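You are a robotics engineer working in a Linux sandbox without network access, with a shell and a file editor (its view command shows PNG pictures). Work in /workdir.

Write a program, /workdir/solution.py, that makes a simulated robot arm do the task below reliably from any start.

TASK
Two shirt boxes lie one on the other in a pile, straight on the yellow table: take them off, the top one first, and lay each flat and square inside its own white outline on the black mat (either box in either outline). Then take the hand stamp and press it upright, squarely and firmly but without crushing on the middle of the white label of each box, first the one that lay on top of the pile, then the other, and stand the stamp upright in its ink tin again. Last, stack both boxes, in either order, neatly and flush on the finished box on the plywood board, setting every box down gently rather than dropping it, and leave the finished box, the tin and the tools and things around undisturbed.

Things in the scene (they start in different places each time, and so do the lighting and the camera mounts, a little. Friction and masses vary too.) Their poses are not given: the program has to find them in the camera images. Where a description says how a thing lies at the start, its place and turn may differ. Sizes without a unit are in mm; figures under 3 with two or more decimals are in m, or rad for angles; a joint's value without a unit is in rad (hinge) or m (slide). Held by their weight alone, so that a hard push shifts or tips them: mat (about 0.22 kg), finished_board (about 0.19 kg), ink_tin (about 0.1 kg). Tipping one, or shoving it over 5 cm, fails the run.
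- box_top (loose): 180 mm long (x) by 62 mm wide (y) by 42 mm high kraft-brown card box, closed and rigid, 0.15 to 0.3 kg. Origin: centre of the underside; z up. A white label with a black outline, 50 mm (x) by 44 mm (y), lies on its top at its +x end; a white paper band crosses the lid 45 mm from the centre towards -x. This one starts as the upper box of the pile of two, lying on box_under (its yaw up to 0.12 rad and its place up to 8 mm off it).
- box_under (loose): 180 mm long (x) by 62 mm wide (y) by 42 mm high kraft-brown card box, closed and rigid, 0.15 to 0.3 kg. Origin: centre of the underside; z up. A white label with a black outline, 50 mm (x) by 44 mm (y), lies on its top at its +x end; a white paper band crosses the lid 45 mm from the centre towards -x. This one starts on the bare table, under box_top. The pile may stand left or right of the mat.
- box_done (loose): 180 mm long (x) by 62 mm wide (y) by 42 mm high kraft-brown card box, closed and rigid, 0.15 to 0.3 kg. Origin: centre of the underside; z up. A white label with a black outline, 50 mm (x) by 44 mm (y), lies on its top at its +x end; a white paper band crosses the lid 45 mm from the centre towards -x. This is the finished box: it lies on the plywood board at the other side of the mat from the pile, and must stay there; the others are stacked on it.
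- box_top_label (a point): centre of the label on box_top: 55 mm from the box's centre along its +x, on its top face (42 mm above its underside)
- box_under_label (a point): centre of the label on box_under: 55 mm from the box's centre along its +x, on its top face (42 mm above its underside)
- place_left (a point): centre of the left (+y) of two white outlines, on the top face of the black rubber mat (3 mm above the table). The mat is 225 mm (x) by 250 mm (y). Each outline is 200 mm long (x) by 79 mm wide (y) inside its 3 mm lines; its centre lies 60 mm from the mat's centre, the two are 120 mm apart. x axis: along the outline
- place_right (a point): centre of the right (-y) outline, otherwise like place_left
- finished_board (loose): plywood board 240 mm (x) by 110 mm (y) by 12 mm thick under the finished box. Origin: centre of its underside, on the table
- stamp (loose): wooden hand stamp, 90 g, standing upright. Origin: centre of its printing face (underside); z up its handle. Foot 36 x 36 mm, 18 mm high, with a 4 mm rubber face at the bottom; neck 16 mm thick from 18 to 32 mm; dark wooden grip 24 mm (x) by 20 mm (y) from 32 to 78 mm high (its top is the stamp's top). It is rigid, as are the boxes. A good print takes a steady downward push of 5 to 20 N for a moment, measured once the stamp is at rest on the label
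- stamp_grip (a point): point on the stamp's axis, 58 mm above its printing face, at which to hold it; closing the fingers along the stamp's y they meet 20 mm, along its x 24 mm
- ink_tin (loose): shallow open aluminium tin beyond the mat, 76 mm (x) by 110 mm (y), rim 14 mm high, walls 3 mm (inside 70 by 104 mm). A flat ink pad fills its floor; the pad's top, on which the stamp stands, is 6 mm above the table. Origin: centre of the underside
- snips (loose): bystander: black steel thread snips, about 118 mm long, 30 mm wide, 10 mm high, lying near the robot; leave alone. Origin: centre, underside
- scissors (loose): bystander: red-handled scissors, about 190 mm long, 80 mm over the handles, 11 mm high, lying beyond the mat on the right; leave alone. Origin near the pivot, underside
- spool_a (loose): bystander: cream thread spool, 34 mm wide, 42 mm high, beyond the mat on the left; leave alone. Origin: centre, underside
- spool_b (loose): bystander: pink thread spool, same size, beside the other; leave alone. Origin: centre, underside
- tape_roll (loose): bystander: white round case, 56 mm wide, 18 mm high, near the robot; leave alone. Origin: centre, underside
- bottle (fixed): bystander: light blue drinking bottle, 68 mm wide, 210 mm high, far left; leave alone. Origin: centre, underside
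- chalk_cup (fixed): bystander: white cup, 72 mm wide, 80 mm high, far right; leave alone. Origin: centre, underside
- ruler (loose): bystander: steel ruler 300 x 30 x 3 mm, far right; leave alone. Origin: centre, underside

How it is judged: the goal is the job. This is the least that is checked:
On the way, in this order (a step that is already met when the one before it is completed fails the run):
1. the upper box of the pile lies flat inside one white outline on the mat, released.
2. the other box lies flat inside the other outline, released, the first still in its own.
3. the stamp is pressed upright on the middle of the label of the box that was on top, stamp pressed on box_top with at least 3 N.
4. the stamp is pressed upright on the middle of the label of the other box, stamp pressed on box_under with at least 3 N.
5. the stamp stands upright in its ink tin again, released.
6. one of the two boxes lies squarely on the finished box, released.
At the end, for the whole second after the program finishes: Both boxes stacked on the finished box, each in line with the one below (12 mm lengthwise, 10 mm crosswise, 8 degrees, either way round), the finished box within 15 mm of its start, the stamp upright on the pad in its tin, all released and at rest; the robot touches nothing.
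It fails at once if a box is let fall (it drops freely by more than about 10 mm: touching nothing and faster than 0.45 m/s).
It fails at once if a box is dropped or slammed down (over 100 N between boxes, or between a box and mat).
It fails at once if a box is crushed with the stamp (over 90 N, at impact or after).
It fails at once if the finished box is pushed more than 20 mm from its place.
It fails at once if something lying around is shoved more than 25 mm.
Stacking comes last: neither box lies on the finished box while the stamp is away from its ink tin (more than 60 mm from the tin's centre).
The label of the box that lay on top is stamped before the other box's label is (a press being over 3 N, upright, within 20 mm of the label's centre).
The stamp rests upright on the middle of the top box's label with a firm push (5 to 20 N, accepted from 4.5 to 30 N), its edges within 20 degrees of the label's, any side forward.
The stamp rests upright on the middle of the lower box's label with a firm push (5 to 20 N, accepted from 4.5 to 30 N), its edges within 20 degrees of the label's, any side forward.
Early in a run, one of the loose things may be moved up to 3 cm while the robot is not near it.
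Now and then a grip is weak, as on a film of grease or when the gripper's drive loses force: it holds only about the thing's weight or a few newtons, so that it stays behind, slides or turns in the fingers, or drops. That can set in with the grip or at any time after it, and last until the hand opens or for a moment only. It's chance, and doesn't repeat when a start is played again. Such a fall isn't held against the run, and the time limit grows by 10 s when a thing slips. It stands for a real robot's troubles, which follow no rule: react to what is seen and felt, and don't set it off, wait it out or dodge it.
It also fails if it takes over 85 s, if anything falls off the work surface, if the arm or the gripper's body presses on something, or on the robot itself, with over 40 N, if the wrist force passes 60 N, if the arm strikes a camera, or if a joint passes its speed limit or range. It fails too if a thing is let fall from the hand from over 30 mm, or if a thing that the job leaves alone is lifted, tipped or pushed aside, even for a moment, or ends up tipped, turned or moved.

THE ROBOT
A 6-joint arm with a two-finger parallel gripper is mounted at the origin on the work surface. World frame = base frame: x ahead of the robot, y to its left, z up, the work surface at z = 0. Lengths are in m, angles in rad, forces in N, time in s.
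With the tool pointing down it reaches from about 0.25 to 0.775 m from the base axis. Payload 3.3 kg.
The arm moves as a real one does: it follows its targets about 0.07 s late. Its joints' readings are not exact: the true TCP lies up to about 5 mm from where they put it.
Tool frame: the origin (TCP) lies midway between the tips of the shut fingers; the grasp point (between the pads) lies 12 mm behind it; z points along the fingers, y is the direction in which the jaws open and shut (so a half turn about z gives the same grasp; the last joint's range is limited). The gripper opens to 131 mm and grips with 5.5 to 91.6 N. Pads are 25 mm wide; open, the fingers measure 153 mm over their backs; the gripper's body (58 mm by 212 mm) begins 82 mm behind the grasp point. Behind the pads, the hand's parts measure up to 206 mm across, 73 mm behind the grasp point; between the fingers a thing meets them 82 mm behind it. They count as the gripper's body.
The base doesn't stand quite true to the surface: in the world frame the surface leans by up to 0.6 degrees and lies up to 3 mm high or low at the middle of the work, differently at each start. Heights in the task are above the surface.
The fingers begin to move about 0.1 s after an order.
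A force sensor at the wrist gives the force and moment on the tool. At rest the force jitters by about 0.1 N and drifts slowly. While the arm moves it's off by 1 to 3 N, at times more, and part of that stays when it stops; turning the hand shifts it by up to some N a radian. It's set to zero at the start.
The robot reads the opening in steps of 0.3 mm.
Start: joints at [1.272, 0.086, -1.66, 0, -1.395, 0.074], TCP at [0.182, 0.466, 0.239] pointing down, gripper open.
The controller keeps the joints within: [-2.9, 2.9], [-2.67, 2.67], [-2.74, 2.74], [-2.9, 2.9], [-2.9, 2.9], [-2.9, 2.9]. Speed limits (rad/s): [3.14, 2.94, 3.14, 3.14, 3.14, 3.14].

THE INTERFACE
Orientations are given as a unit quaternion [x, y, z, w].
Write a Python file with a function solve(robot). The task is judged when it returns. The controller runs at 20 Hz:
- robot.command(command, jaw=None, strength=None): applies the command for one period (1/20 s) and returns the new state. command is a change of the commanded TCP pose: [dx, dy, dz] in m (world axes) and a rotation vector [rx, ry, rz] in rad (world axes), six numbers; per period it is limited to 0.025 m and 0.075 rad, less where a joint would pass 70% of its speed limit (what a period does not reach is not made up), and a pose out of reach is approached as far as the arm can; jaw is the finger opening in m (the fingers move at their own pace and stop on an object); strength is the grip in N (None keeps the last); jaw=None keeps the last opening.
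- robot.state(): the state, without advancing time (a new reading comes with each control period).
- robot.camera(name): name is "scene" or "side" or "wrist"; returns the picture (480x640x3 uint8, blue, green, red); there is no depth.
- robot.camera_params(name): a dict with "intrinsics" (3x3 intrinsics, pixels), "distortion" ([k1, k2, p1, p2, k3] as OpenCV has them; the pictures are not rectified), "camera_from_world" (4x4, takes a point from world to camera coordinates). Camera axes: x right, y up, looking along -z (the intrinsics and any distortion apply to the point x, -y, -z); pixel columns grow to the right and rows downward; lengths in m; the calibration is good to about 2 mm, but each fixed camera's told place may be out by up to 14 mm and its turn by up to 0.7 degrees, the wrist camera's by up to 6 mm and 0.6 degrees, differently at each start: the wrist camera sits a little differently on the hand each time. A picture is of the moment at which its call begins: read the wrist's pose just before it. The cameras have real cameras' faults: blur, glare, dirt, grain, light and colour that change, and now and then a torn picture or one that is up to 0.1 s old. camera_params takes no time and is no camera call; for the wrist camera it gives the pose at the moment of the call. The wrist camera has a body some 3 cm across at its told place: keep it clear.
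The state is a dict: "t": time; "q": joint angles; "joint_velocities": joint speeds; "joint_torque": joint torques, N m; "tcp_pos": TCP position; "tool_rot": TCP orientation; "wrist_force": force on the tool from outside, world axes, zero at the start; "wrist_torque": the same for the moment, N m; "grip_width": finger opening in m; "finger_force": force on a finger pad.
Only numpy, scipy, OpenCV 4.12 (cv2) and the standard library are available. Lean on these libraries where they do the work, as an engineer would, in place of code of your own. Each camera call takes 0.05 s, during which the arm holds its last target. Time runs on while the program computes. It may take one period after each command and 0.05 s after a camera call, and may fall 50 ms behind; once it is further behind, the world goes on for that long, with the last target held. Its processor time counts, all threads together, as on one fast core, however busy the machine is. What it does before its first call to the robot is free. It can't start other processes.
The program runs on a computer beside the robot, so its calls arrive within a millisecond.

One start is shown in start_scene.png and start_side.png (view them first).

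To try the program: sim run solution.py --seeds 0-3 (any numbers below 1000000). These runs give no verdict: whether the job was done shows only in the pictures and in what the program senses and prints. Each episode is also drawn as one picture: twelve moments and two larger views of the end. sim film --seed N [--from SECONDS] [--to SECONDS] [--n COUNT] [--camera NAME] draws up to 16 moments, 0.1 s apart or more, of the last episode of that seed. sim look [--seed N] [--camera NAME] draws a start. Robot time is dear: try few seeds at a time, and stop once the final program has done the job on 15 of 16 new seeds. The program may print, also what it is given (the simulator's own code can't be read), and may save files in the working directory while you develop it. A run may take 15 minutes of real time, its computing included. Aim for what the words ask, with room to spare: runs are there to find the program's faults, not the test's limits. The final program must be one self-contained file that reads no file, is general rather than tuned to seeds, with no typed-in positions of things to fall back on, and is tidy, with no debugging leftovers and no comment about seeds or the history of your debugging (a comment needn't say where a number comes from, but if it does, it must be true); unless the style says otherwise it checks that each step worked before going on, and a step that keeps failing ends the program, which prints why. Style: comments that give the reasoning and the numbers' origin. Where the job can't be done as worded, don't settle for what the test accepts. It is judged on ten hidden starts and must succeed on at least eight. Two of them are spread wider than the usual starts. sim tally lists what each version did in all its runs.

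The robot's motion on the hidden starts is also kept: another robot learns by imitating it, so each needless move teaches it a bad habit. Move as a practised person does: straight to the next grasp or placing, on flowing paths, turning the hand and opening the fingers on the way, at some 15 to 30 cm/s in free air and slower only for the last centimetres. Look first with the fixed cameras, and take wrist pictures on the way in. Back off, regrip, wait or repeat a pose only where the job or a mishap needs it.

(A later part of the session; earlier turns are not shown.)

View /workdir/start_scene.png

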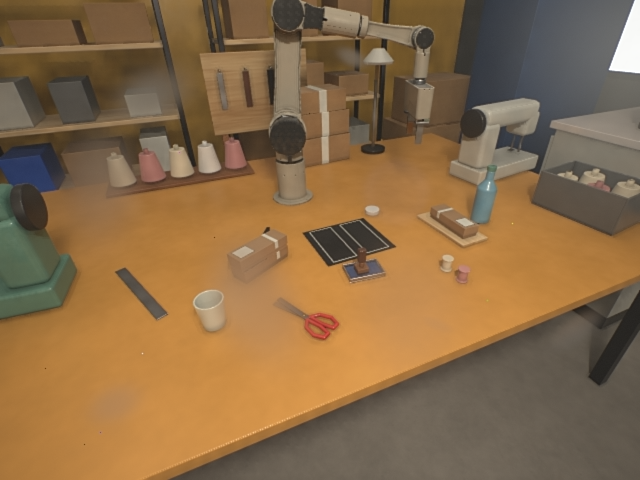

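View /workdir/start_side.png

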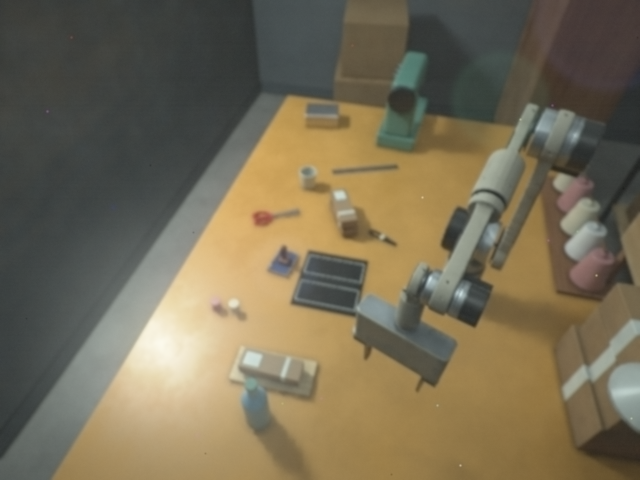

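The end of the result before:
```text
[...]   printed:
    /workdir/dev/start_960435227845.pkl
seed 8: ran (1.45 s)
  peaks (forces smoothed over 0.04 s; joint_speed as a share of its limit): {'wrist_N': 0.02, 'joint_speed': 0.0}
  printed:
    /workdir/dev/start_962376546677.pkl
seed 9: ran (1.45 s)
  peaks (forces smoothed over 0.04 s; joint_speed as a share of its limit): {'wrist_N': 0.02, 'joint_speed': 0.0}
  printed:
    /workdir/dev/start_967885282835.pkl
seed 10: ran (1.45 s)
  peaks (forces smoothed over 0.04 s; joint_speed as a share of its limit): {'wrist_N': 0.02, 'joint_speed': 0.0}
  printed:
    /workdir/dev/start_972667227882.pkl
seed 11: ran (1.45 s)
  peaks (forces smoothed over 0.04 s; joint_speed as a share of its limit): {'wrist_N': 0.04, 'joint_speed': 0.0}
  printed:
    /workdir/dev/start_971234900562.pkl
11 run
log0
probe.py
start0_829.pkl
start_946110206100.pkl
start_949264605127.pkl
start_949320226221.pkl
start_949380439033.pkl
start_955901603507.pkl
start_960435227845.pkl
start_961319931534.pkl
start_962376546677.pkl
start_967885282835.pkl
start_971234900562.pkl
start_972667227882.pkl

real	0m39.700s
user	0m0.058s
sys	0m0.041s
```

```bash
cd /workdir/dev; mv start0_829.pkl s0.pkl; i=1; for f in $(grep pkl log0); do mv $f s$i.pkl; i=$((i+1)); done
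cat > v0.py <<'E'
import pickle,numpy as np,cv2
from scipy.spatial.transform import Rotation as R
np.set_printoptions(precision=4,suppress=True)
def proj(p,P):
    T=p['camera_from_world']; X=(P@T[:3,:3].T+T[:3,3])*[1,-1,-1]
    return cv2.projectPoints(X.reshape(-1,3),np.zeros(3),np.zeros(3),p['intrinsics'],p['distortion'])[0].reshape(-1,2)
xs=np.arange(0.9,0.1,-0.0025); ys=np.arange(0.6,-0.6,-0.0025)
G=np.stack(np.meshgrid(xs,ys,indexing='ij'),-1); G=np.concatenate([G,np.zeros_like(G[...,:1])],-1)
for c in ['scene','side']:
    ims=[]
    for i in range(12):
        d=pickle.load(open(f's{i}.pkl','rb'))
        im,p=d[c]
        uv=proj(p,G.reshape(-1,3)).reshape(len(xs),len(ys),2).astype(np.float32)
        o=cv2.remap(im,uv,None,cv2.INTER_CUBIC)
        for x in np.arange(.2,.9,.1):
            for y in np.arange(-.5,.6,.1): cv2.circle(o,(int((.6-y)/.0025),int((.9-x)/.0025)),1,(0,0,255),-1)
        cv2.putText(o,str(i),(5,20),0,.7,(255,255,255),2)
        ims.append(o)
        if i<4: print(c,np.linalg.inv(p['camera_from_world'])[:3,3],p['intrinsics'][0],p['distortion'])
    cv2.imwrite(f'o_{c}.png',np.vstack([np.hstack(ims[k:k+3]) for k in range(0,12,3)]))
ims=[]
for i in range(12):
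    d=pickle.load(open(f's{i}.pkl','rb')); s=d['s']
    T=np.eye(4);T[:3,:3]=R.from_quat(s['tool_rot']).as_matrix();T[:3,3]=s['tcp_pos']
    X=np.linalg.inv(T)@np.linalg.inv(d['wrist'][1]['camera_from_world'])
    if i==0: print(X)
    print(X[:3,3],X[:3,2],d['wrist'][1]['intrinsics'][:2].ravel(),s['tcp_pos'])
    ims.append(cv2.resize(d['wrist'][0],(480,360)))
cv2.imwrite(f'o_wrist.png',np.vstack([np.hstack(ims[k:k+3]) for k in range(0,12,3)]))
E
python3 v0.py
```

View /workdir/dev/o_scene.png

View /workdir/dev/o_side.png

View /workdir/dev/o_wrist.png

```text
scene [ 1.3061 -0.4159  0.6469] [348.12   0.   328.36] [0. 0. 0. 0. 0.]
scene [ 1.3172 -0.4311  0.5937] [348.12   0.   328.36] [0. 0. 0. 0. 0.]
scene [ 1.3216 -0.404   0.6226] [348.12   0.   328.36] [0. 0. 0. 0. 0.]
scene [ 1.3183 -0.4152  0.6309] [348.12   0.   328.36] [0. 0. 0. 0. 0.]
side [0.2324 0.9655 1.1791] [439.7733   0.     319.5   ] [-0.05  0.06  0.    0.    0.  ]
side [0.2418 0.9862 1.1876] [439.7733   0.     319.5   ] [-0.05  0.06  0.    0.    0.  ]
side [0.2283 0.986  1.2154] [439.7733   0.     319.5   ] [-0.05  0.06  0.    0.    0.  ]
side [0.1999 1.0002 1.1731] [439.7733   0.     319.5   ] [-0.05  0.06  0.    0.    0.  ]
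[[-0.0008  0.9742  0.2258  0.0665]
 [ 1.      0.0007  0.0006  0.0091]
 [ 0.0004  0.2258 -0.9742 -0.184 ]
 [ 0.      0.      0.      1.    ]]
[ 0.0665  0.0091 -0.184 ] [ 0.2258  0.0006 -0.9742] [231.4122   0.     322.0384   0.     231.5466 243.1217] [0.182  0.4654 0.2381]
[ 0.0665  0.0091 -0.184 ] [ 0.2258  0.0006 -0.9742] [231.4122   0.     322.0384   0.     231.5466 243.1217] [0.182  0.4654 0.2381]
[ 0.0665  0.0091 -0.184 ] [ 0.2258  0.0006 -0.9742] [231.4122   0.     322.0384   0.     231.5466 243.1217] [0.182  0.4654 0.2381]
[ 0.0665  0.0091 -0.184 ] [ 0.2258  0.0006 -0.9742] [231.4122   0.     322.0384   0.     231.5466 243.1217] [0.182  0.4654 0.2381]
[ 0.0665  0.0091 -0.184 ] [ 0.2258  0.0006 -0.9742] [231.4122   0.     322.0384   0.     231.5466 243.1217] [0.182  0.4654 0.2381]
[ 0.0665  0.0091 -0.184 ] [ 0.2258  0.0006 -0.9742] [231.4122   0.     322.0384   0.     231.5466 243.1217] [0.182  0.4654 0.2381]
[ 0.0665  0.0091 -0.184 ] [ 0.2258  0.0006 -0.9742] [231.4122   0.     322.0384   0.     231.5466 243.1217] [0.182  0.4654 0.2381]
[ 0.0665  0.0091 -0.184 ] [ 0.2258  0.0006 -0.9742] [231.4122   0.     322.0384   0.     231.5466 243.1217] [0.182  0.4654 0.2381]
[ 0.0665  0.0091 -0.1841] [ 0.2258  0.0006 -0.9742] [231.4122   0.     322.0384   0.     231.5466 243.1217] [0.182  0.4654 0.2381]
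[ 0.0665  0.0091 -0.184 ] [ 0.2258  0.0006 -0.9742] [231.4122   0.     322.0384   0.     231.5466 243.1217] [0.182  0.4655 0.2381]
[ 0.0665  0.0091 -0.1841] [ 0.2258  0.0006 -0.9742] [231.4122   0.     322.0384   0.     231.5466 243.1217] [0.182  0.4654 0.2381]
[ 0.0665  0.0091 -0.1841] [ 0.2258  0.0006 -0.9742] [231.4122   0.     322.0384   0.     231.5466 243.1217] [0.182  0.4654 0.2381]
```

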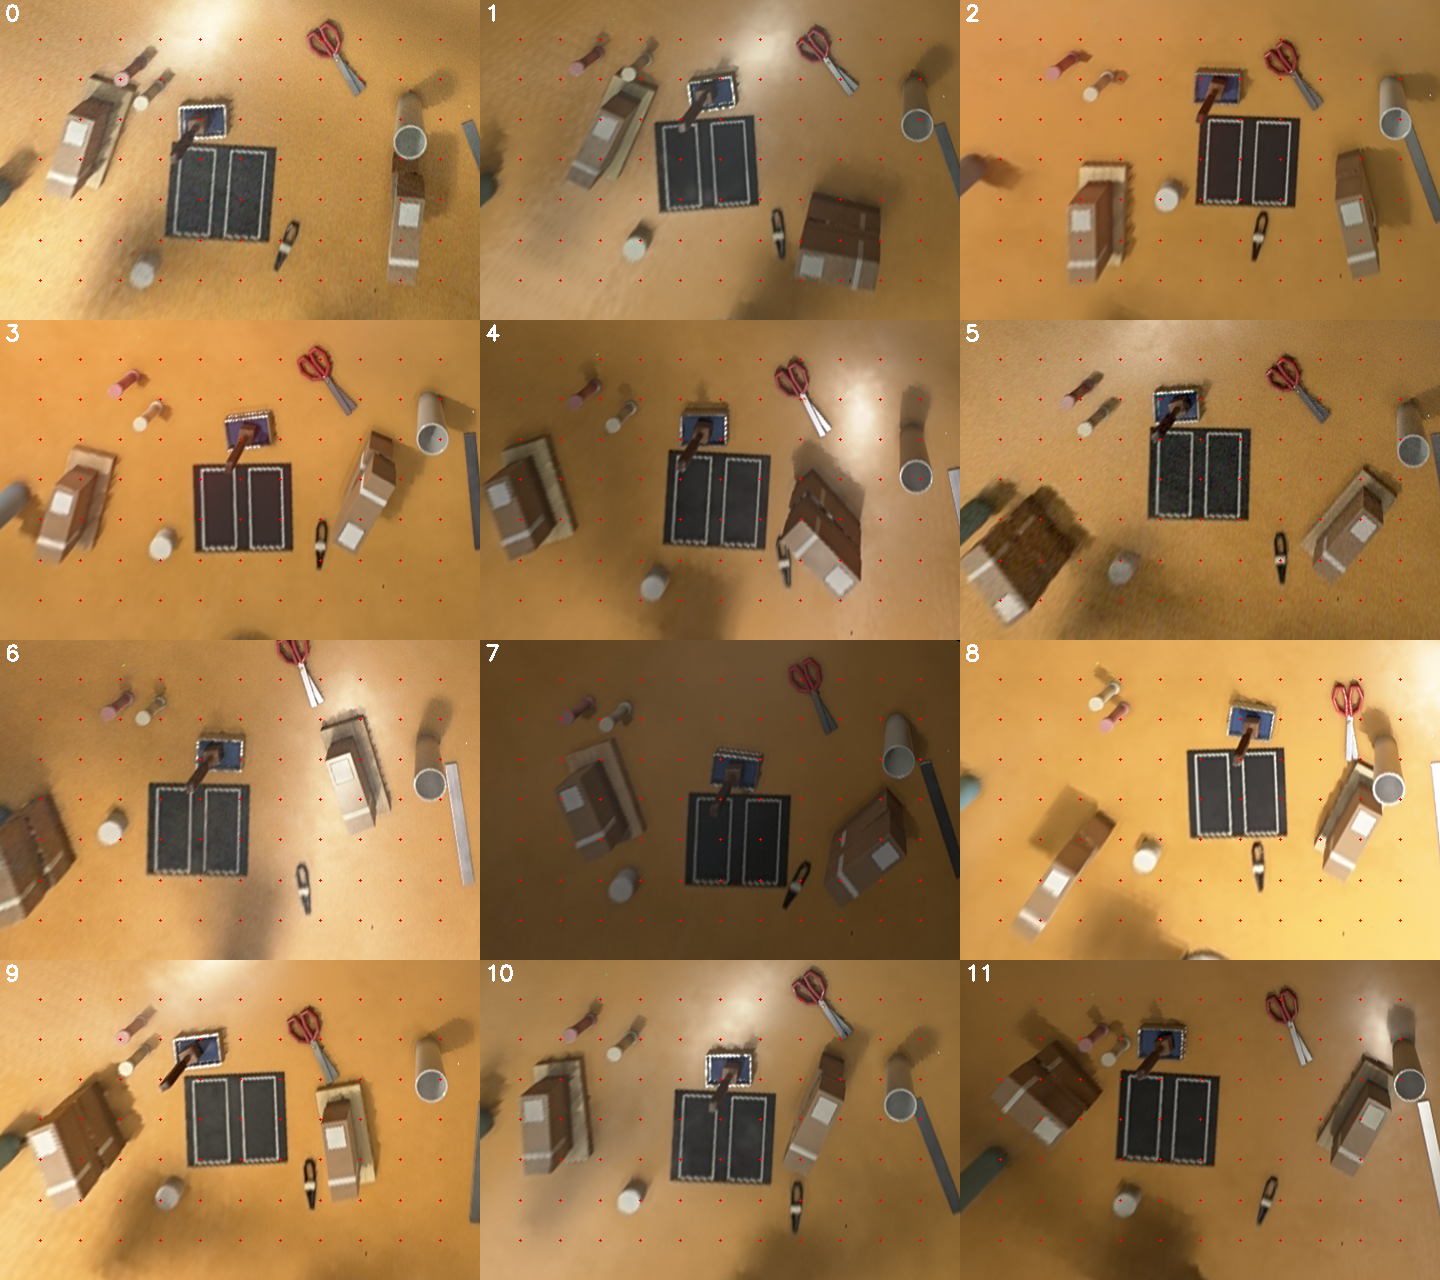

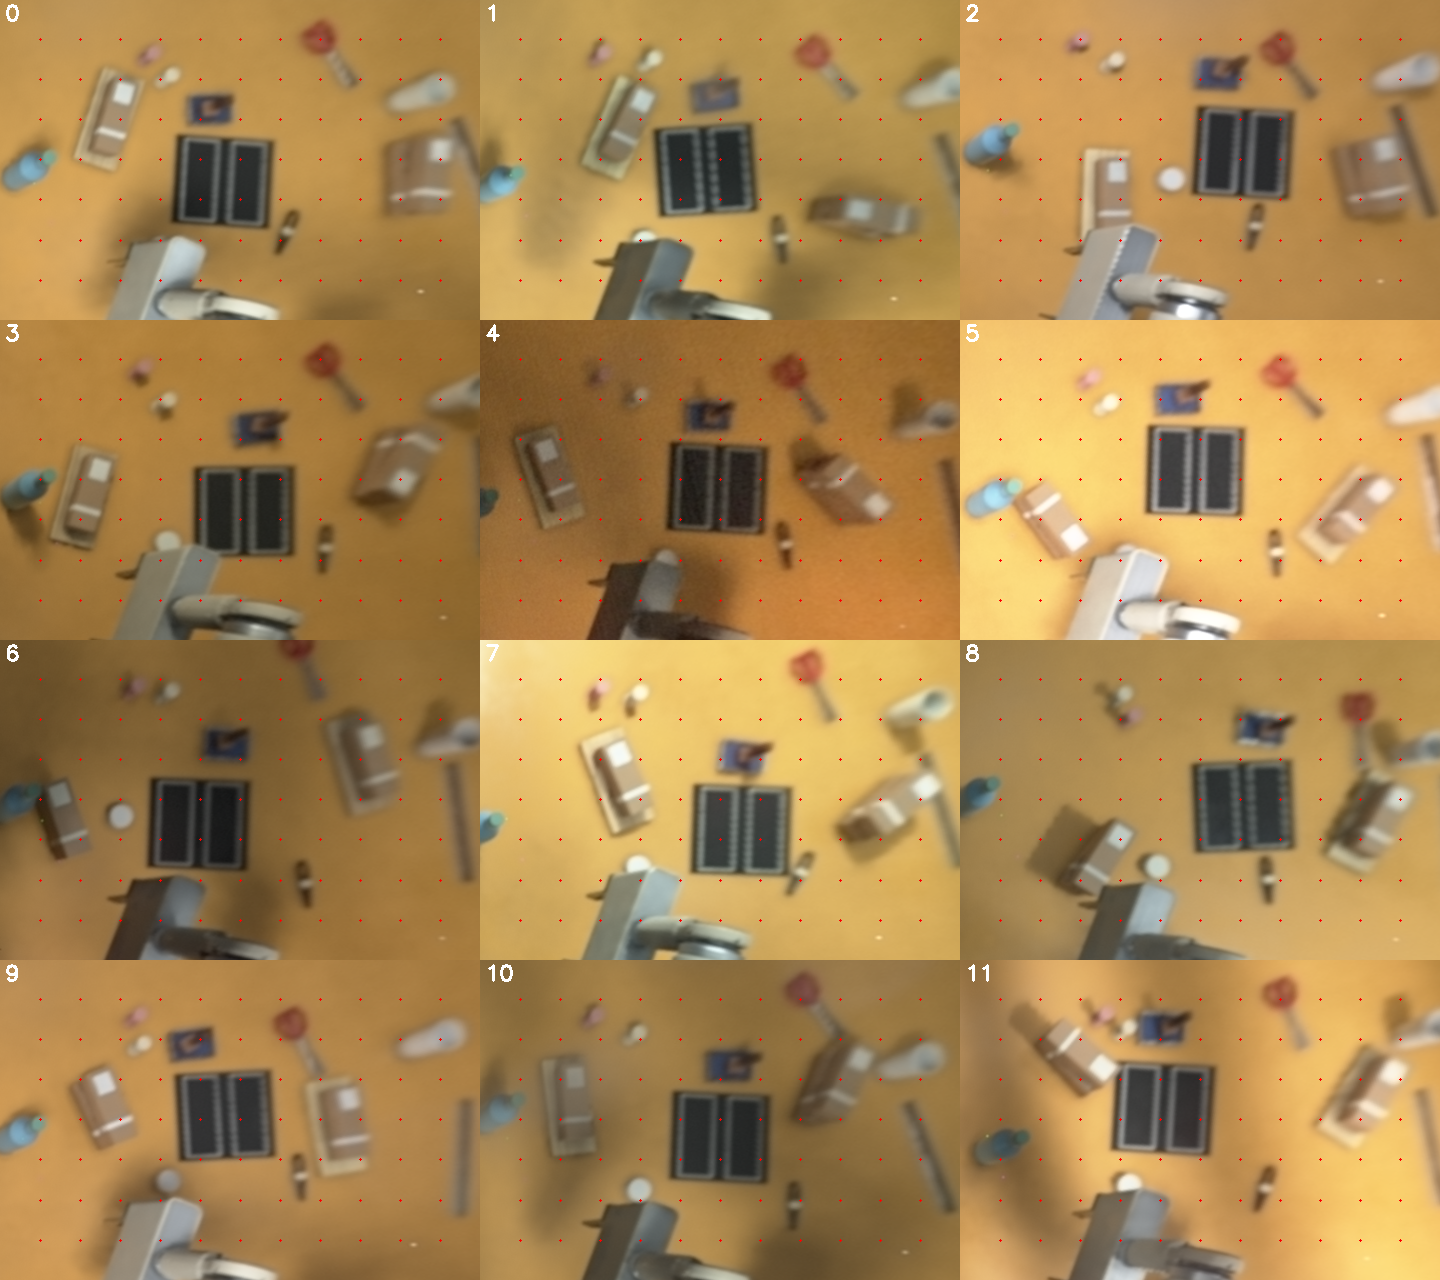

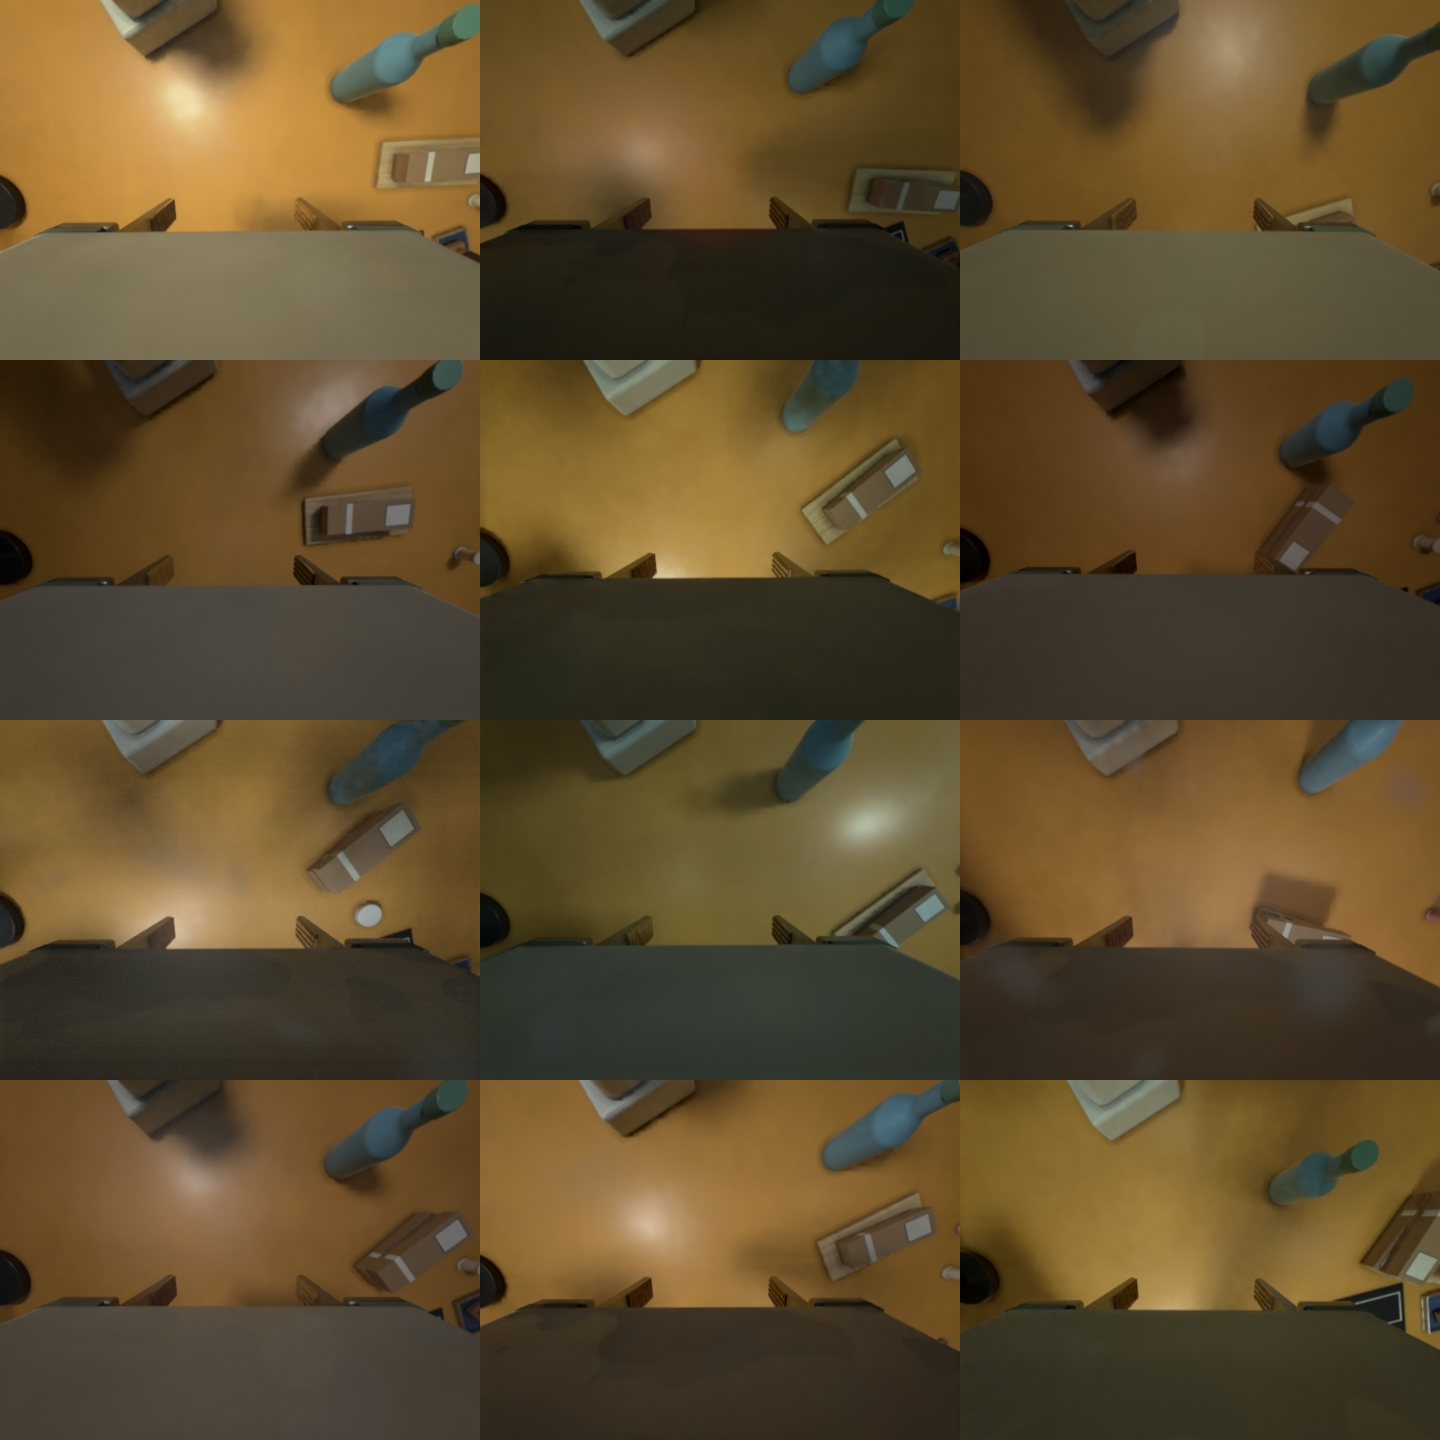

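```bash
cd /workdir/dev; cat > v1.py <<'E'
import pickle,numpy as np,cv2
ims=[]
for i in [0,1,4,6,7,10]:
    d=pickle.load(open(f's{i}.pkl','rb'))
    im=d['wrist'][0]; c=im[225:345,140:480].astype(np.float32); c=np.clip(c*200/np.percentile(c,98),0,255).astype(np.uint8)
    ims.append(cv2.resize(c,None,fx=2.2,fy=2.2,interpolation=cv2.INTER_CUBIC))
a=np.vstack([np.hstack(ims[k:k+2]) for k in range(0,6,2)])
ims=[]
for i in [0,4,6,8]:
    d=pickle.load(open(f's{i}.pkl','rb'))
    c=d['scene'][0][180:320,180:520]
    ims.append(cv2.resize(c,None,fx=2.2,fy=2.2,interpolation=cv2.INTER_CUBIC))
cv2.imwrite('a.png',np.vstack([a]+[np.hstack(ims[k:k+2]) for k in range(0,4,2)]))
E
python3 v1.py
```

View /workdir/dev/a.png

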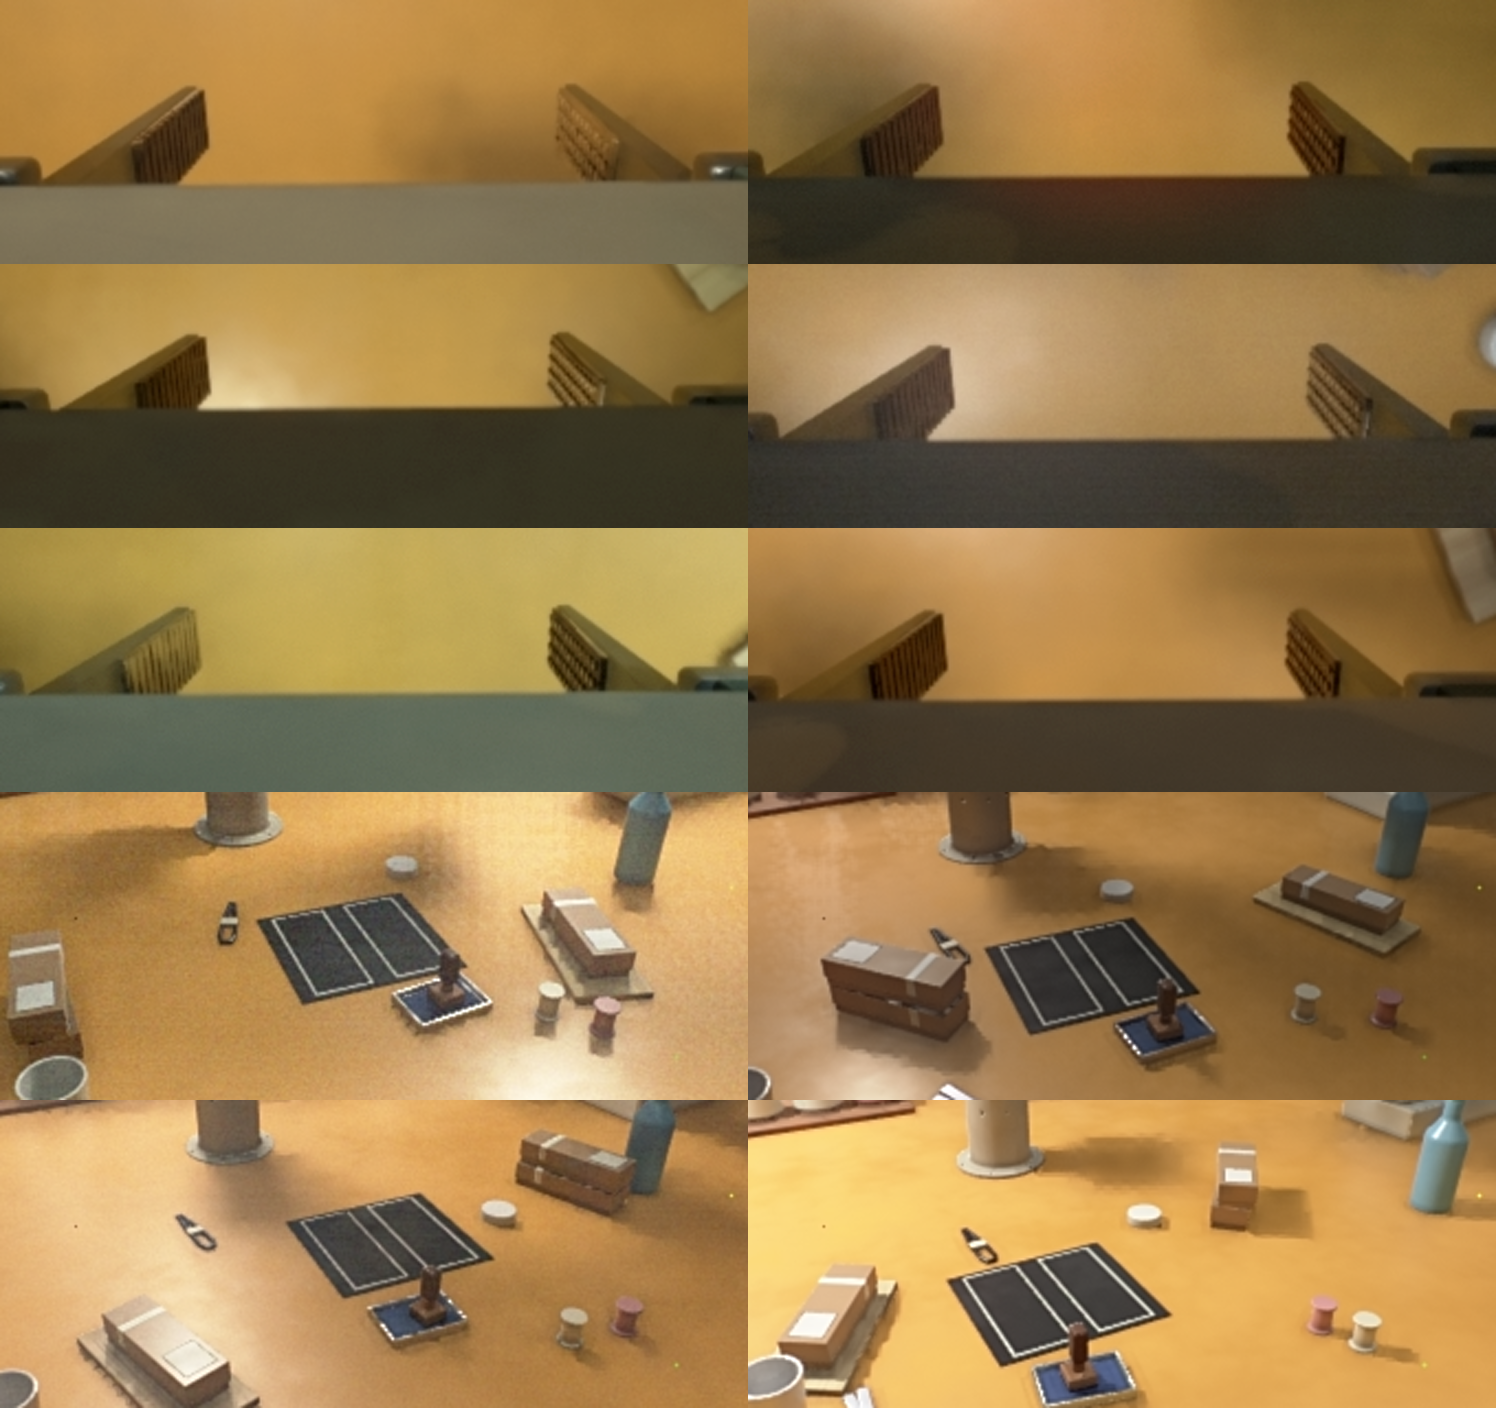

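```bash
cd /workdir/dev; cat > c0.py <<'E'
import pickle,numpy as np,cv2,time,sys
from scipy.spatial.transform import Rotation as R
np.set_printoptions(precision=3,suppress=True)
cv2.setNumThreads(1)
class View:
    def __init__(s,im,p):
        s.im=im; s.log=np.log(im.astype(np.float32)+12); s.K=p['intrinsics']; s.d=p['distortion']
        s.T=np.diag([1,-1,-1,1.])@p['camera_from_world']
    def proj(s,P):
        X=P@s.T[:3,:3].T+s.T[:3,3]; n=X[...,:2]/X[...,2:]
        r=(n*n).sum(-1,keepdims=True); n=n*(1+s.d[0]*r+s.d[1]*r*r)
        return (n*[s.K[0,0],s.K[1,1]]+s.K[:2,2]).astype(np.float32)
    def at(s,P):
        return cv2.remap(s.log,s.proj(P),None,cv2.INTER_LINEAR,borderMode=cv2.BORDER_REPLICATE)
def grid(c,half,z,res):
    a=np.arange(-half,half+res/2,res); X,Y=np.meshgrid(a+c[0],a+c[1]); return np.stack([X,Y,0*X+z],-1)
TABLE=np.log(np.array([70,140,195.])+12);KRAFT=np.log(np.array([90,118,155.])+12);WHITE=np.log(np.array([175,185,192.])+12);BLACK=np.log(np.array([42,42,45.])+12)
SIDE=np.log(np.array([45,72,110.])+12);BLUE=np.log(np.array([100,65,60.])+12)
def paint(rects,res):
    k=4; r=res/k
    hx=int(round(rects[0][2]/2/res)); hy=int(round(rects[0][3]/2/res))
    xs=(np.arange((2*hx+1)*k)+.5)*r-(hx+.5)*res; ys=(np.arange((2*hy+1)*k)+.5)*r-(hy+.5)*res
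    t=np.zeros((len(ys),len(xs),3),np.float32)+rects[0][4].astype(np.float32)
    for x,y,l,w,c in rects: t[np.ix_(abs(ys-y)<w/2,abs(xs-x)<l/2)]=c
    t=cv2.resize(t,(2*hx+1,2*hy+1),interpolation=cv2.INTER_AREA)
    return cv2.GaussianBlur(t,(0,0),.8)
BOX=[(0,0,.196,.078,(TABLE+SIDE)/2),(0,0,.18,.062,KRAFT),(.055,0,.05,.044,WHITE),(-.045,0,.012,.062,WHITE)]
MAT=[(0,0,.25,.275,TABLE),(0,0,.225,.25,BLACK)]+[r for y in(-.06,.06) for r in[(0,y,.206,.085,WHITE),(0,y,.2,.079,BLACK)]]
TIN=[(0,0,.1,.134,TABLE),(0,0,.076,.11,WHITE),(0,0,.07,.104,BLUE),(0,0,.036,.036,SIDE)]
def search(views,rects,c,half,z,yaws,res,slack=0):
    t=paint(rects,res); m=np.hypot(*t.shape[:2])/2*res
    H=round((half+m)/res)*res
    G=grid(c,H,z,res); n=G.shape[0]; planes=[v.at(G) for v in views]
    h=int(half/res); size=(2*h+t.shape[1],2*h+t.shape[0]); out=[]
    for yaw in yaws:
        Rm=np.array([[np.cos(yaw),-np.sin(yaw)],[np.sin(yaw),np.cos(yaw)]])
        M=np.c_[Rm,(n-1)/2-Rm@((np.array(size)-1)/2)]
        ss=[]
        for p in planes:
            w=cv2.warpAffine(p,M,size,flags=cv2.INTER_LINEAR|cv2.WARP_INVERSE_MAP,borderMode=cv2.BORDER_REPLICATE)
            s=cv2.matchTemplate(w,t,cv2.TM_CCOEFF_NORMED)
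            if slack: s=.9*cv2.dilate(s,np.ones((2*slack+1,)*2))+.1*s
            ss.append(s)
        _,b,_,loc=cv2.minMaxLoc(sum(ss)/len(ss))
        out.append([b,*(c+Rm@(np.array(loc)-h)*res),yaw]+[s[loc[1],loc[0]] for s in ss])
    out=np.array(out); return out[np.argsort(-out[:,0])]
if __name__=='__main__':
  for i in range(12):
    d=pickle.load(open(f's{i}.pkl','rb')); V=[View(*d[c]) for c in('scene','side')]
    t0=time.process_time()
    ms=[search([v],MAT,np.array([.48,0]),.2,.003,np.arange(-.45,.46,.05),.005)[0] for v in V]
    m=(ms[0]+ms[1])/2
    print(i,'mat',ms[0][:4],ms[1][:4])
    for v,a in zip(V,ms): v.T[:3,3]+=v.T[:3,:3]@np.r_[a[1:3]-m[1:3],0]
    print('  tin',search(V,TIN,m[1:3]+[.18,0],.13,.01,np.arange(-.6,.61,.15),.004,1)[0])
    for sg in(1,-1):
        for z in(.054,.084):
            o=search(V,BOX,np.array([.5,m[2]+sg*.36]),.22,z,np.arange(48)*np.pi/24,.005,1)
            far=[r for r in o if np.hypot(*(r[1:3]-o[0,1:3]))>.04 or np.cos(r[3]-o[0,3])<.9]
            print('  ',sg,z,o[0],'next %.2f'%far[0][0])
    print('  t',time.process_time()-t0)
E
python3 c0.py
```

```text
0 mat [ 0.688  0.429  0.045 -0.1  ] [ 0.826  0.442  0.047 -0.05 ]
  tin [0.665 0.616 0.086 0.    0.55  0.779]
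   1 0.054 [0.69  0.588 0.346 6.021 0.571 0.808] next 0.55
   1 0.084 [0.539 0.583 0.345 5.89  0.261 0.817] next 0.48
   -1 0.054 [ 0.526  0.382 -0.409  6.152  0.823  0.23 ] next 0.43
   -1 0.084 [ 0.795  0.438 -0.402  6.152  0.81   0.781] next 0.62
  t 6.717423013000001
1 mat [0.863 0.498 0.031 0.05 ] [0.843 0.478 0.04  0.05 ]
  tin [0.625 0.667 0.019 0.15  0.506 0.744]
   1 0.054 [0.771 0.592 0.256 5.76  0.743 0.8  ] next 0.60
   1 0.084 [0.424 0.309 0.298 4.974 0.503 0.345] next 0.42
   -1 0.054 [ 0.42   0.672 -0.491  1.963  0.157  0.683] next 0.38
   -1 0.084 [ 0.832  0.364 -0.309  1.309  0.795  0.869] next 0.63
  t 6.216415516
2 mat [ 0.836  0.504 -0.121 -0.05 ] [ 0.829  0.52  -0.102 -0.05 ]
  tin [ 0.631  0.702 -0.045 -0.15   0.569  0.693]
   1 0.054 [0.695 0.395 0.243 0.    0.79  0.6  ] next 0.57
   1 0.084 [0.433 0.476 0.275 4.843 0.615 0.251] next 0.41
   -1 0.054 [ 0.461  0.41  -0.387  0.262  0.832  0.089] next 0.44
   -1 0.084 [ 0.819  0.45  -0.382  0.262  0.818  0.819] next 0.65
  t 6.304417798999999
3 mat [ 0.836  0.435 -0.007  0.05 ] [ 0.816  0.42  -0.005 -0.   ]
  tin [ 0.631  0.628 -0.031  0.15   0.579  0.683]
   1 0.054 [0.842 0.464 0.395 6.021 0.845 0.84 ] next 0.66
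   1 0.084 [0.455 0.698 0.423 0.916 0.472 0.438] next 0.42
   -1 0.054 [ 0.559  0.549 -0.371  2.618  0.268  0.849] next 0.52
   -1 0.084 [ 0.81   0.529 -0.325  2.618  0.803  0.817] next 0.65
  t 6.176068716
4 mat [ 0.742  0.46   0.006 -0.05 ] [ 0.862  0.48   0.01  -0.05 ]
  tin [0.68  0.646 0.036 0.    0.626 0.734]
   1 0.054 [0.676 0.496 0.442 0.393 0.678 0.674] next 0.59
   1 0.084 [0.42  0.261 0.203 3.011 0.297 0.543] next 0.41
   -1 0.054 [ 0.443  0.461 -0.306  3.927  0.08   0.807] next 0.43
   -1 0.084 [ 0.747  0.447 -0.264  3.927  0.668  0.826] next 0.63
  t 6.206805489000001
5 mat [ 0.78   0.52   0.003 -0.05 ] [ 0.837  0.525  0.015 -0.   ]
  tin [0.576 0.699 0.057 0.    0.464 0.689]
   1 0.054 [0.498 0.321 0.446 3.796 0.791 0.206] next 0.49
   1 0.084 [0.809 0.386 0.395 3.796 0.71  0.908] next 0.61
   -1 0.054 [ 0.832  0.42  -0.365  5.629  0.815  0.85 ] next 0.63
   -1 0.084 [ 0.609  0.406 -0.317  5.629  0.396  0.821] next 0.54
  t 6.612270020000004
6 mat [ 0.827  0.435  0.102 -0.05 ] [ 0.863  0.44   0.107 -0.05 ]
  tin [ 0.694  0.633  0.046 -0.15   0.626  0.763]
   1 0.054 [0.455 0.498 0.339 3.534 0.248 0.662] next 0.45
   1 0.084 [0.579 0.433 0.47  0.393 0.637 0.522] next 0.52
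   -1 0.054 [ 0.655  0.585 -0.284  0.262  0.515  0.794] next 0.52
   -1 0.084 [ 0.514  0.569 -0.263  0.262  0.258  0.77 ] next 0.44
  t 6.3292658220000035
7 mat [ 0.801  0.408 -0.046 -0.05 ] [ 0.862  0.425 -0.05  -0.   ]
  tin [ 0.669  0.593 -0.044 -0.15   0.686  0.652]
   1 0.054 [0.778 0.535 0.267 0.393 0.822 0.733] next 0.62
   1 0.084 [0.454 0.453 0.212 4.32  0.646 0.263] next 0.44
   -1 0.054 [ 0.495  0.417 -0.358  5.367  0.816  0.174] next 0.43
   -1 0.084 [ 0.853  0.47  -0.369  5.367  0.863  0.844] next 0.63
  t 6.321267917
8 mat [ 0.819  0.525 -0.093  0.05 ] [ 0.891  0.485 -0.105  0.05 ]
  tin [ 0.62   0.687 -0.14  -0.15   0.632  0.608]
   1 0.054 [0.569 0.313 0.317 5.76  0.842 0.296] next 0.44
   1 0.084 [0.794 0.374 0.282 5.76  0.833 0.754] next 0.59
   -1 0.054 [ 0.743  0.461 -0.396  5.76   0.694  0.793] next 0.58
   -1 0.084 [ 0.538  0.465 -0.369  5.76   0.305  0.771] next 0.45
  t 6.188291016000001
9 mat [0.828 0.504 0.011 0.05 ] [0.873 0.513 0.042 0.05 ]
  tin [0.633 0.683 0.115 0.15  0.468 0.797]
   1 0.054 [0.415 0.345 0.505 2.487 0.373 0.457] next 0.35
   1 0.084 [0.783 0.511 0.359 0.393 0.685 0.88 ] next 0.59
   -1 0.054 [ 0.766  0.483 -0.24   0.131  0.808  0.725] next 0.63
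   -1 0.084 [ 0.471  0.662 -0.399  4.974  0.274  0.668] next 0.44
  t 6.302410638999994
10 mat [ 0.857  0.465 -0.009 -0.05 ] [ 0.871  0.46   0.001 -0.05 ]
  tin [ 0.596  0.634 -0.024  0.     0.502  0.69 ]
   1 0.054 [0.677 0.536 0.386 0.131 0.602 0.753] next 0.50
   1 0.084 [0.483 0.323 0.203 1.44  0.299 0.667] next 0.45
   -1 0.054 [ 0.556  0.535 -0.234  5.76   0.873  0.24 ] next 0.42
   -1 0.084 [ 0.846  0.577 -0.244  5.89   0.844  0.848] next 0.62
  t 6.168260791000009
11 mat [ 0.842  0.509  0.079 -0.05 ] [ 0.829  0.53   0.093 -0.05 ]
  tin [ 0.631  0.713  0.096 -0.15   0.599  0.663]
   1 0.054 [0.394 0.384 0.214 4.843 0.649 0.14 ] next 0.39
   1 0.084 [0.826 0.63  0.327 4.058 0.879 0.773] next 0.60
   -1 0.054 [ 0.73   0.54  -0.395  5.76   0.632  0.829] next 0.56
   -1 0.084 [ 0.521  0.544 -0.369  5.76   0.255  0.787] next 0.46
  t 6.436764142000001
```

```bash
cd /workdir/dev; cat > collect.py <<'E'
import numpy as np, cv2, pickle, time
from scipy.spatial.transform import Rotation as R
def rot(yaw): return R.from_euler('z',yaw)*R.from_euler('x',np.pi)
def solve(robot):
    s=robot.state(); log=[]; pics=[]
    cur=np.r_[s['tcp_pos'],R.from_quat(s['tool_rot']).as_euler('xyz')[2]]
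    t0=time.process_time(); a=np.random.rand(300,300)
    while time.process_time()-t0<.5: a@a
    s=robot.command(np.zeros(6)); print('after .5 cpu',s['t'])
    def pic(tag):
        s=robot.state(); p=robot.camera_params('wrist'); pics.append((tag,s,p,robot.camera('wrist')))
    def step(n,**k):
        nonlocal cur
        d=n-cur; s=robot.command(np.r_[d[:3],0,0,d[3]],**k); cur=n.copy(); log.append((cur,s)); return s
    def go(g,T,every=0,tag='',**k):
        a=cur.copy(); n=int(T/.05)
        for i in range(1,n+1):
            u=i/n; step(a+(np.array(g)-a)*(u*u*(3-2*u)),**k)
            if every and i%every==0: pic(tag)
    def hold(n,**k):
        for i in range(n): step(cur,**k)
    pic('start')
    # seed 0 by hand
    go([.588,.346,.2,-.26],2.2,11,'done',jaw=.1); hold(5); pic('done')
    go([.588,.346,.1,-.26],.8,8,'done'); hold(5); pic('done')
    go([.6,.086,.16,0],1.6,8,'tin',jaw=.06); hold(5); pic('tin')
    go([.616,.086,.11,0],.6); hold(5); pic('tin')
    go([.435,.046,.12,-.07],1.2,8,'mat',jaw=0); hold(5); pic('mat')
    go([.435,-.01,.02,-.07],1.); hold(8); pic('mat')
    f0=robot.state()['wrist_force'][2]
    for i in range(120):
        s=step(cur-[0,0,.0004,0])
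        if s['wrist_force'][2]-f0>5: break
    hold(12)
    for k in range(2):
        if robot.state()['wrist_force'][2]<20: step(cur-[0,0,.0003,0]); hold(8)
    go([.435,-.01,.18,-.07],1.)
    go([.438,-.402,.2,-.13],2.,8,'pile',jaw=.1); hold(5); pic('pile')
    go([.438,-.402,.12,-.13],.6); hold(5); pic('pile')
    go([.438,-.402,.058,-.13],.8); hold(5); pic('pile')
    hold(20,jaw=0,strength=30); pic('held')
    go([.438,-.402,.09,-.13],.5); hold(5); pic('held')
    go([.435,-.014,.09,-.07],2.,10,'held'); hold(5); pic('held')
    go([.435,-.014,.035,-.07],.8); hold(3); pic('held')
    f0=robot.state()['wrist_force'][2]
    for i in range(120):
        s=step(cur-[0,0,.0008,0])
        if s['wrist_force'][2]-f0>4: break
    hold(10); hold(15,jaw=.09)
    go([.435,-.014,.13,-.07],.8); hold(3); pic('placed')
    go([.616,.086,.13,0],1.2,jaw=.06); go([.616,.086,.052,0],1.); hold(4); pic('stamp')
    hold(15,jaw=0); pic('stampheld'); go([.616,.086,.12,0],.8); hold(4); pic('stampheld')
    go([.49,-.018,.115,-.07],1.2); hold(4); pic('stampheld')
    pickle.dump((log,pics),open('/workdir/dev/collect.pkl','wb'))
E
cd ..; time sim run dev/collect.py --seeds 0; cd dev; cat > v2.py <<'E'
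import pickle,numpy as np,cv2
np.set_printoptions(precision=2,suppress=True,linewidth=200)
log,pics=pickle.load(open('collect.pkl','rb'))
ims=[]
for i,(tag,s,p,im) in enumerate(pics):
    im=im[:330].copy(); cv2.putText(im,f"{i} {tag} z{s['tcp_pos'][2]:.3f}",(5,20),0,.7,(255,255,255),2); ims.append(cv2.resize(im,None,fx=.6,fy=.6,interpolation=cv2.INTER_AREA))
while len(ims)%5: ims.append(ims[0]*0)
cv2.imwrite('a.png',np.vstack([np.hstack(ims[k:k+5]) for k in range(0,len(ims),5)]))
for c,s in log: print('%.2f'%s['t'],c[:3]*1000,(s['tcp_pos']-c[:3])*1000,s['wrist_force'],'%.1f %.1f'%(s['grip_width']*1000,s['finger_force']),s['wrist_torque'])
E
python3 v2.py > l.txt; wc l.txt; python3 -c "import matplotlib"
```

View /workdir/dev/a.png

```text
seed 0: ran (34.69 s, 0.44 s of it while the program computed)
  peaks (forces smoothed over 0.04 s; joint_speed as a share of its limit): {'wrist_N': 38.71, 'joint_speed': 0.23}
  printed:
    after .5 cpu 0.3333
seed 0 drawn, picture: /workdir/pics/film_13_0.png
1 run
  618 10452 59361 l.txt

real	1m46.586s
user	0m0.054s
sys	0m0.024s
Traceback (most recent call last):
  File "<string>", line 1, in <module>
    import matplotlib
ModuleNotFoundError: No module named 'matplotlib'
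```

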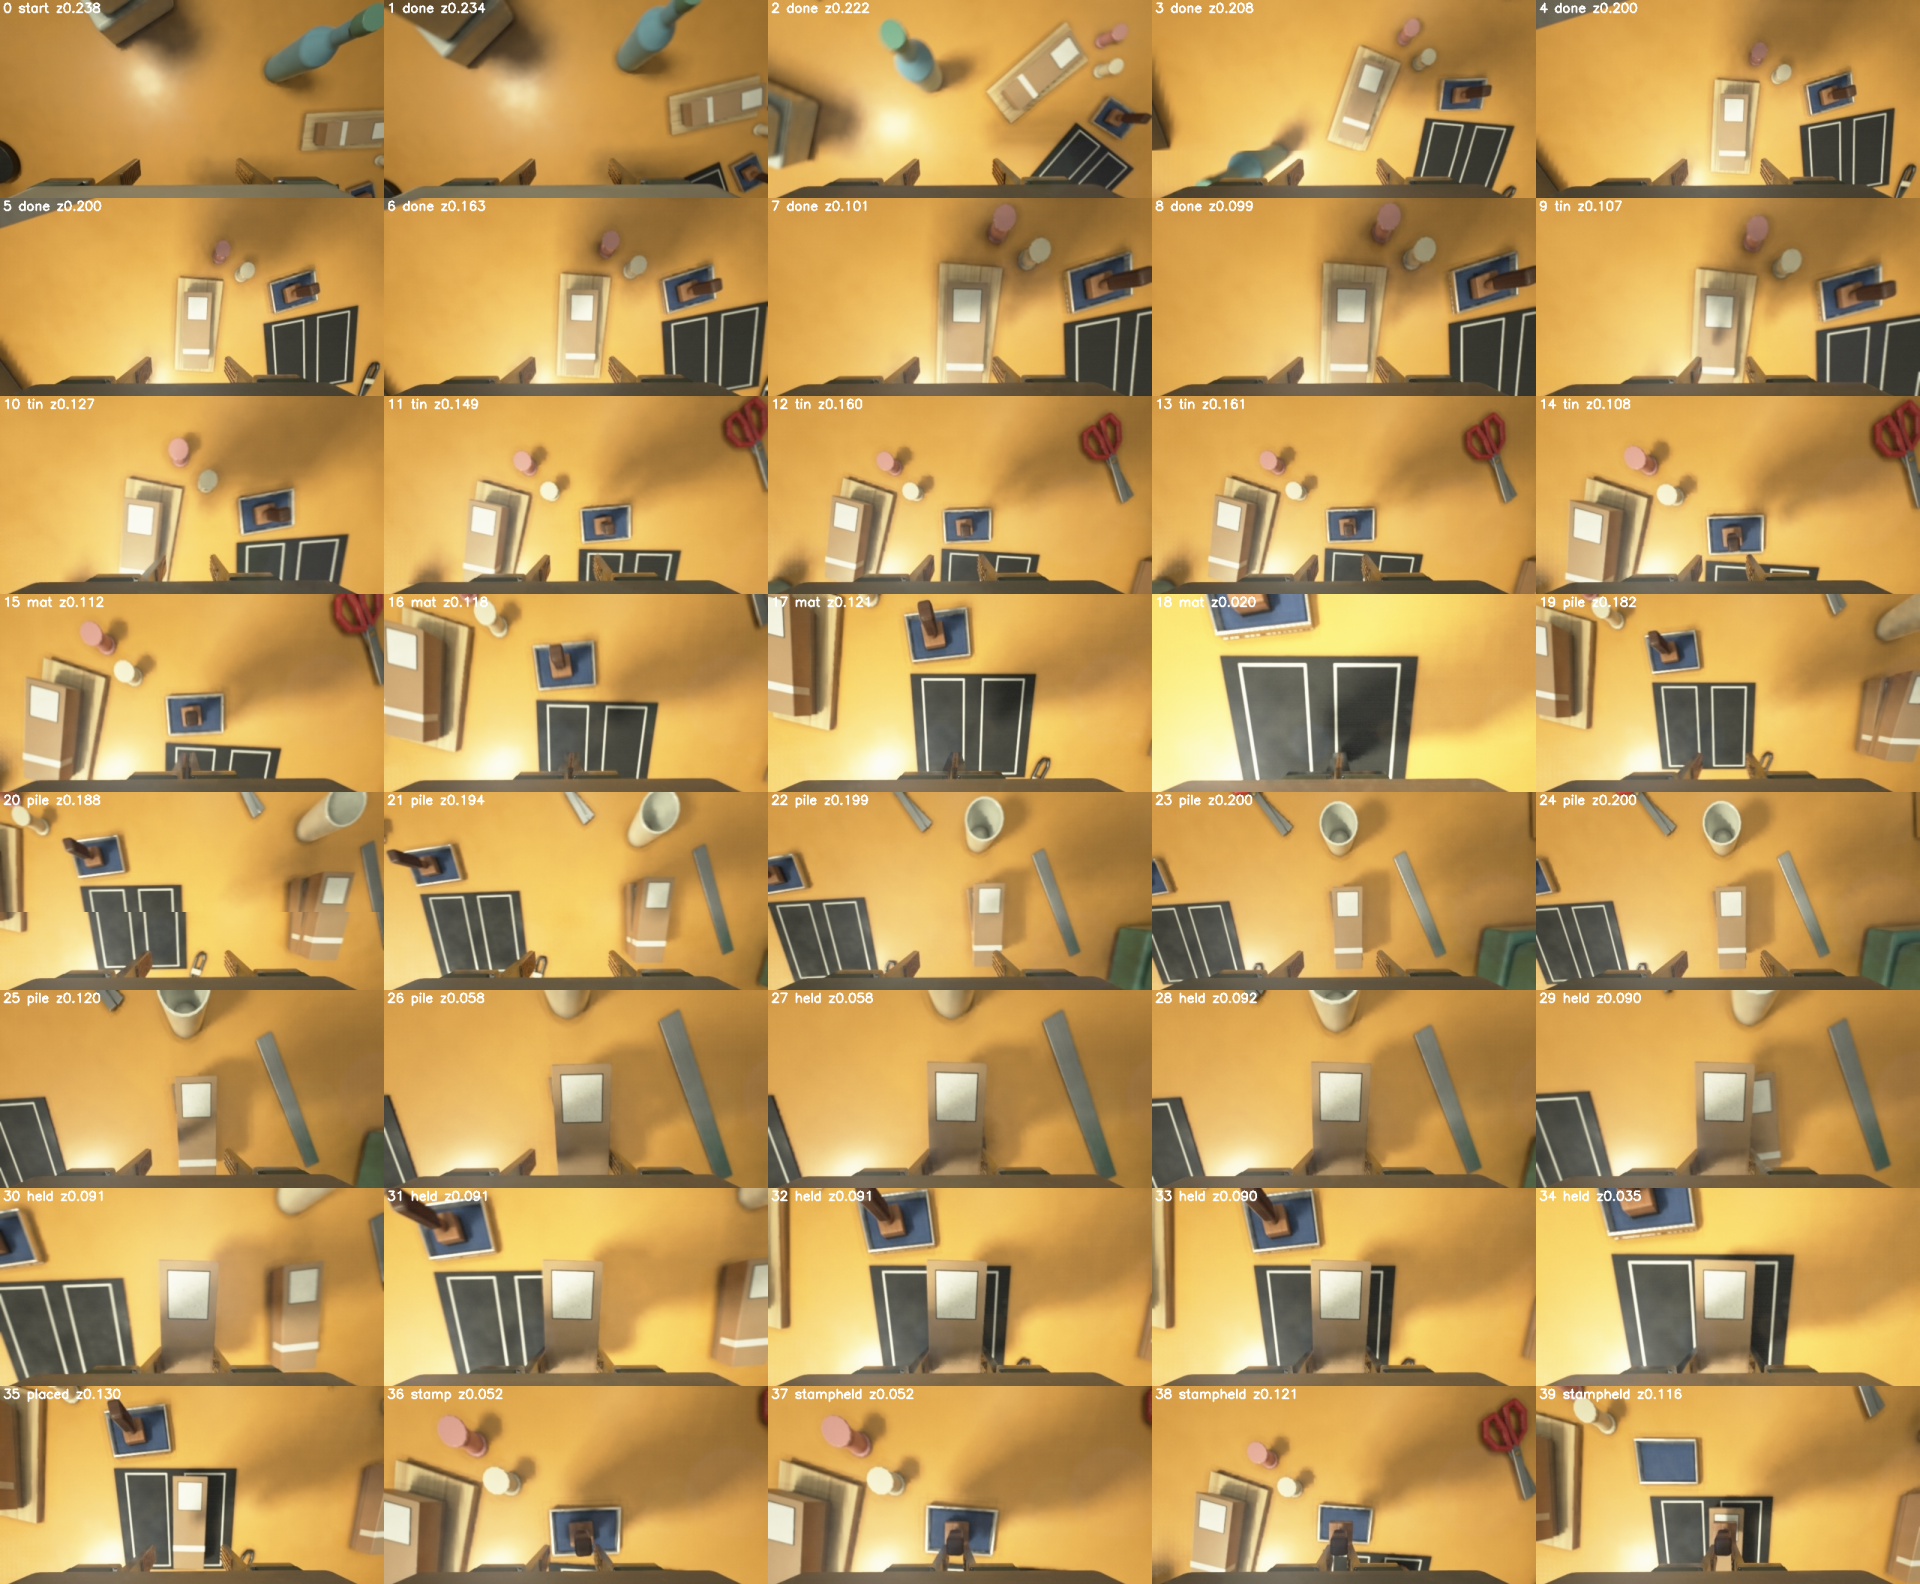

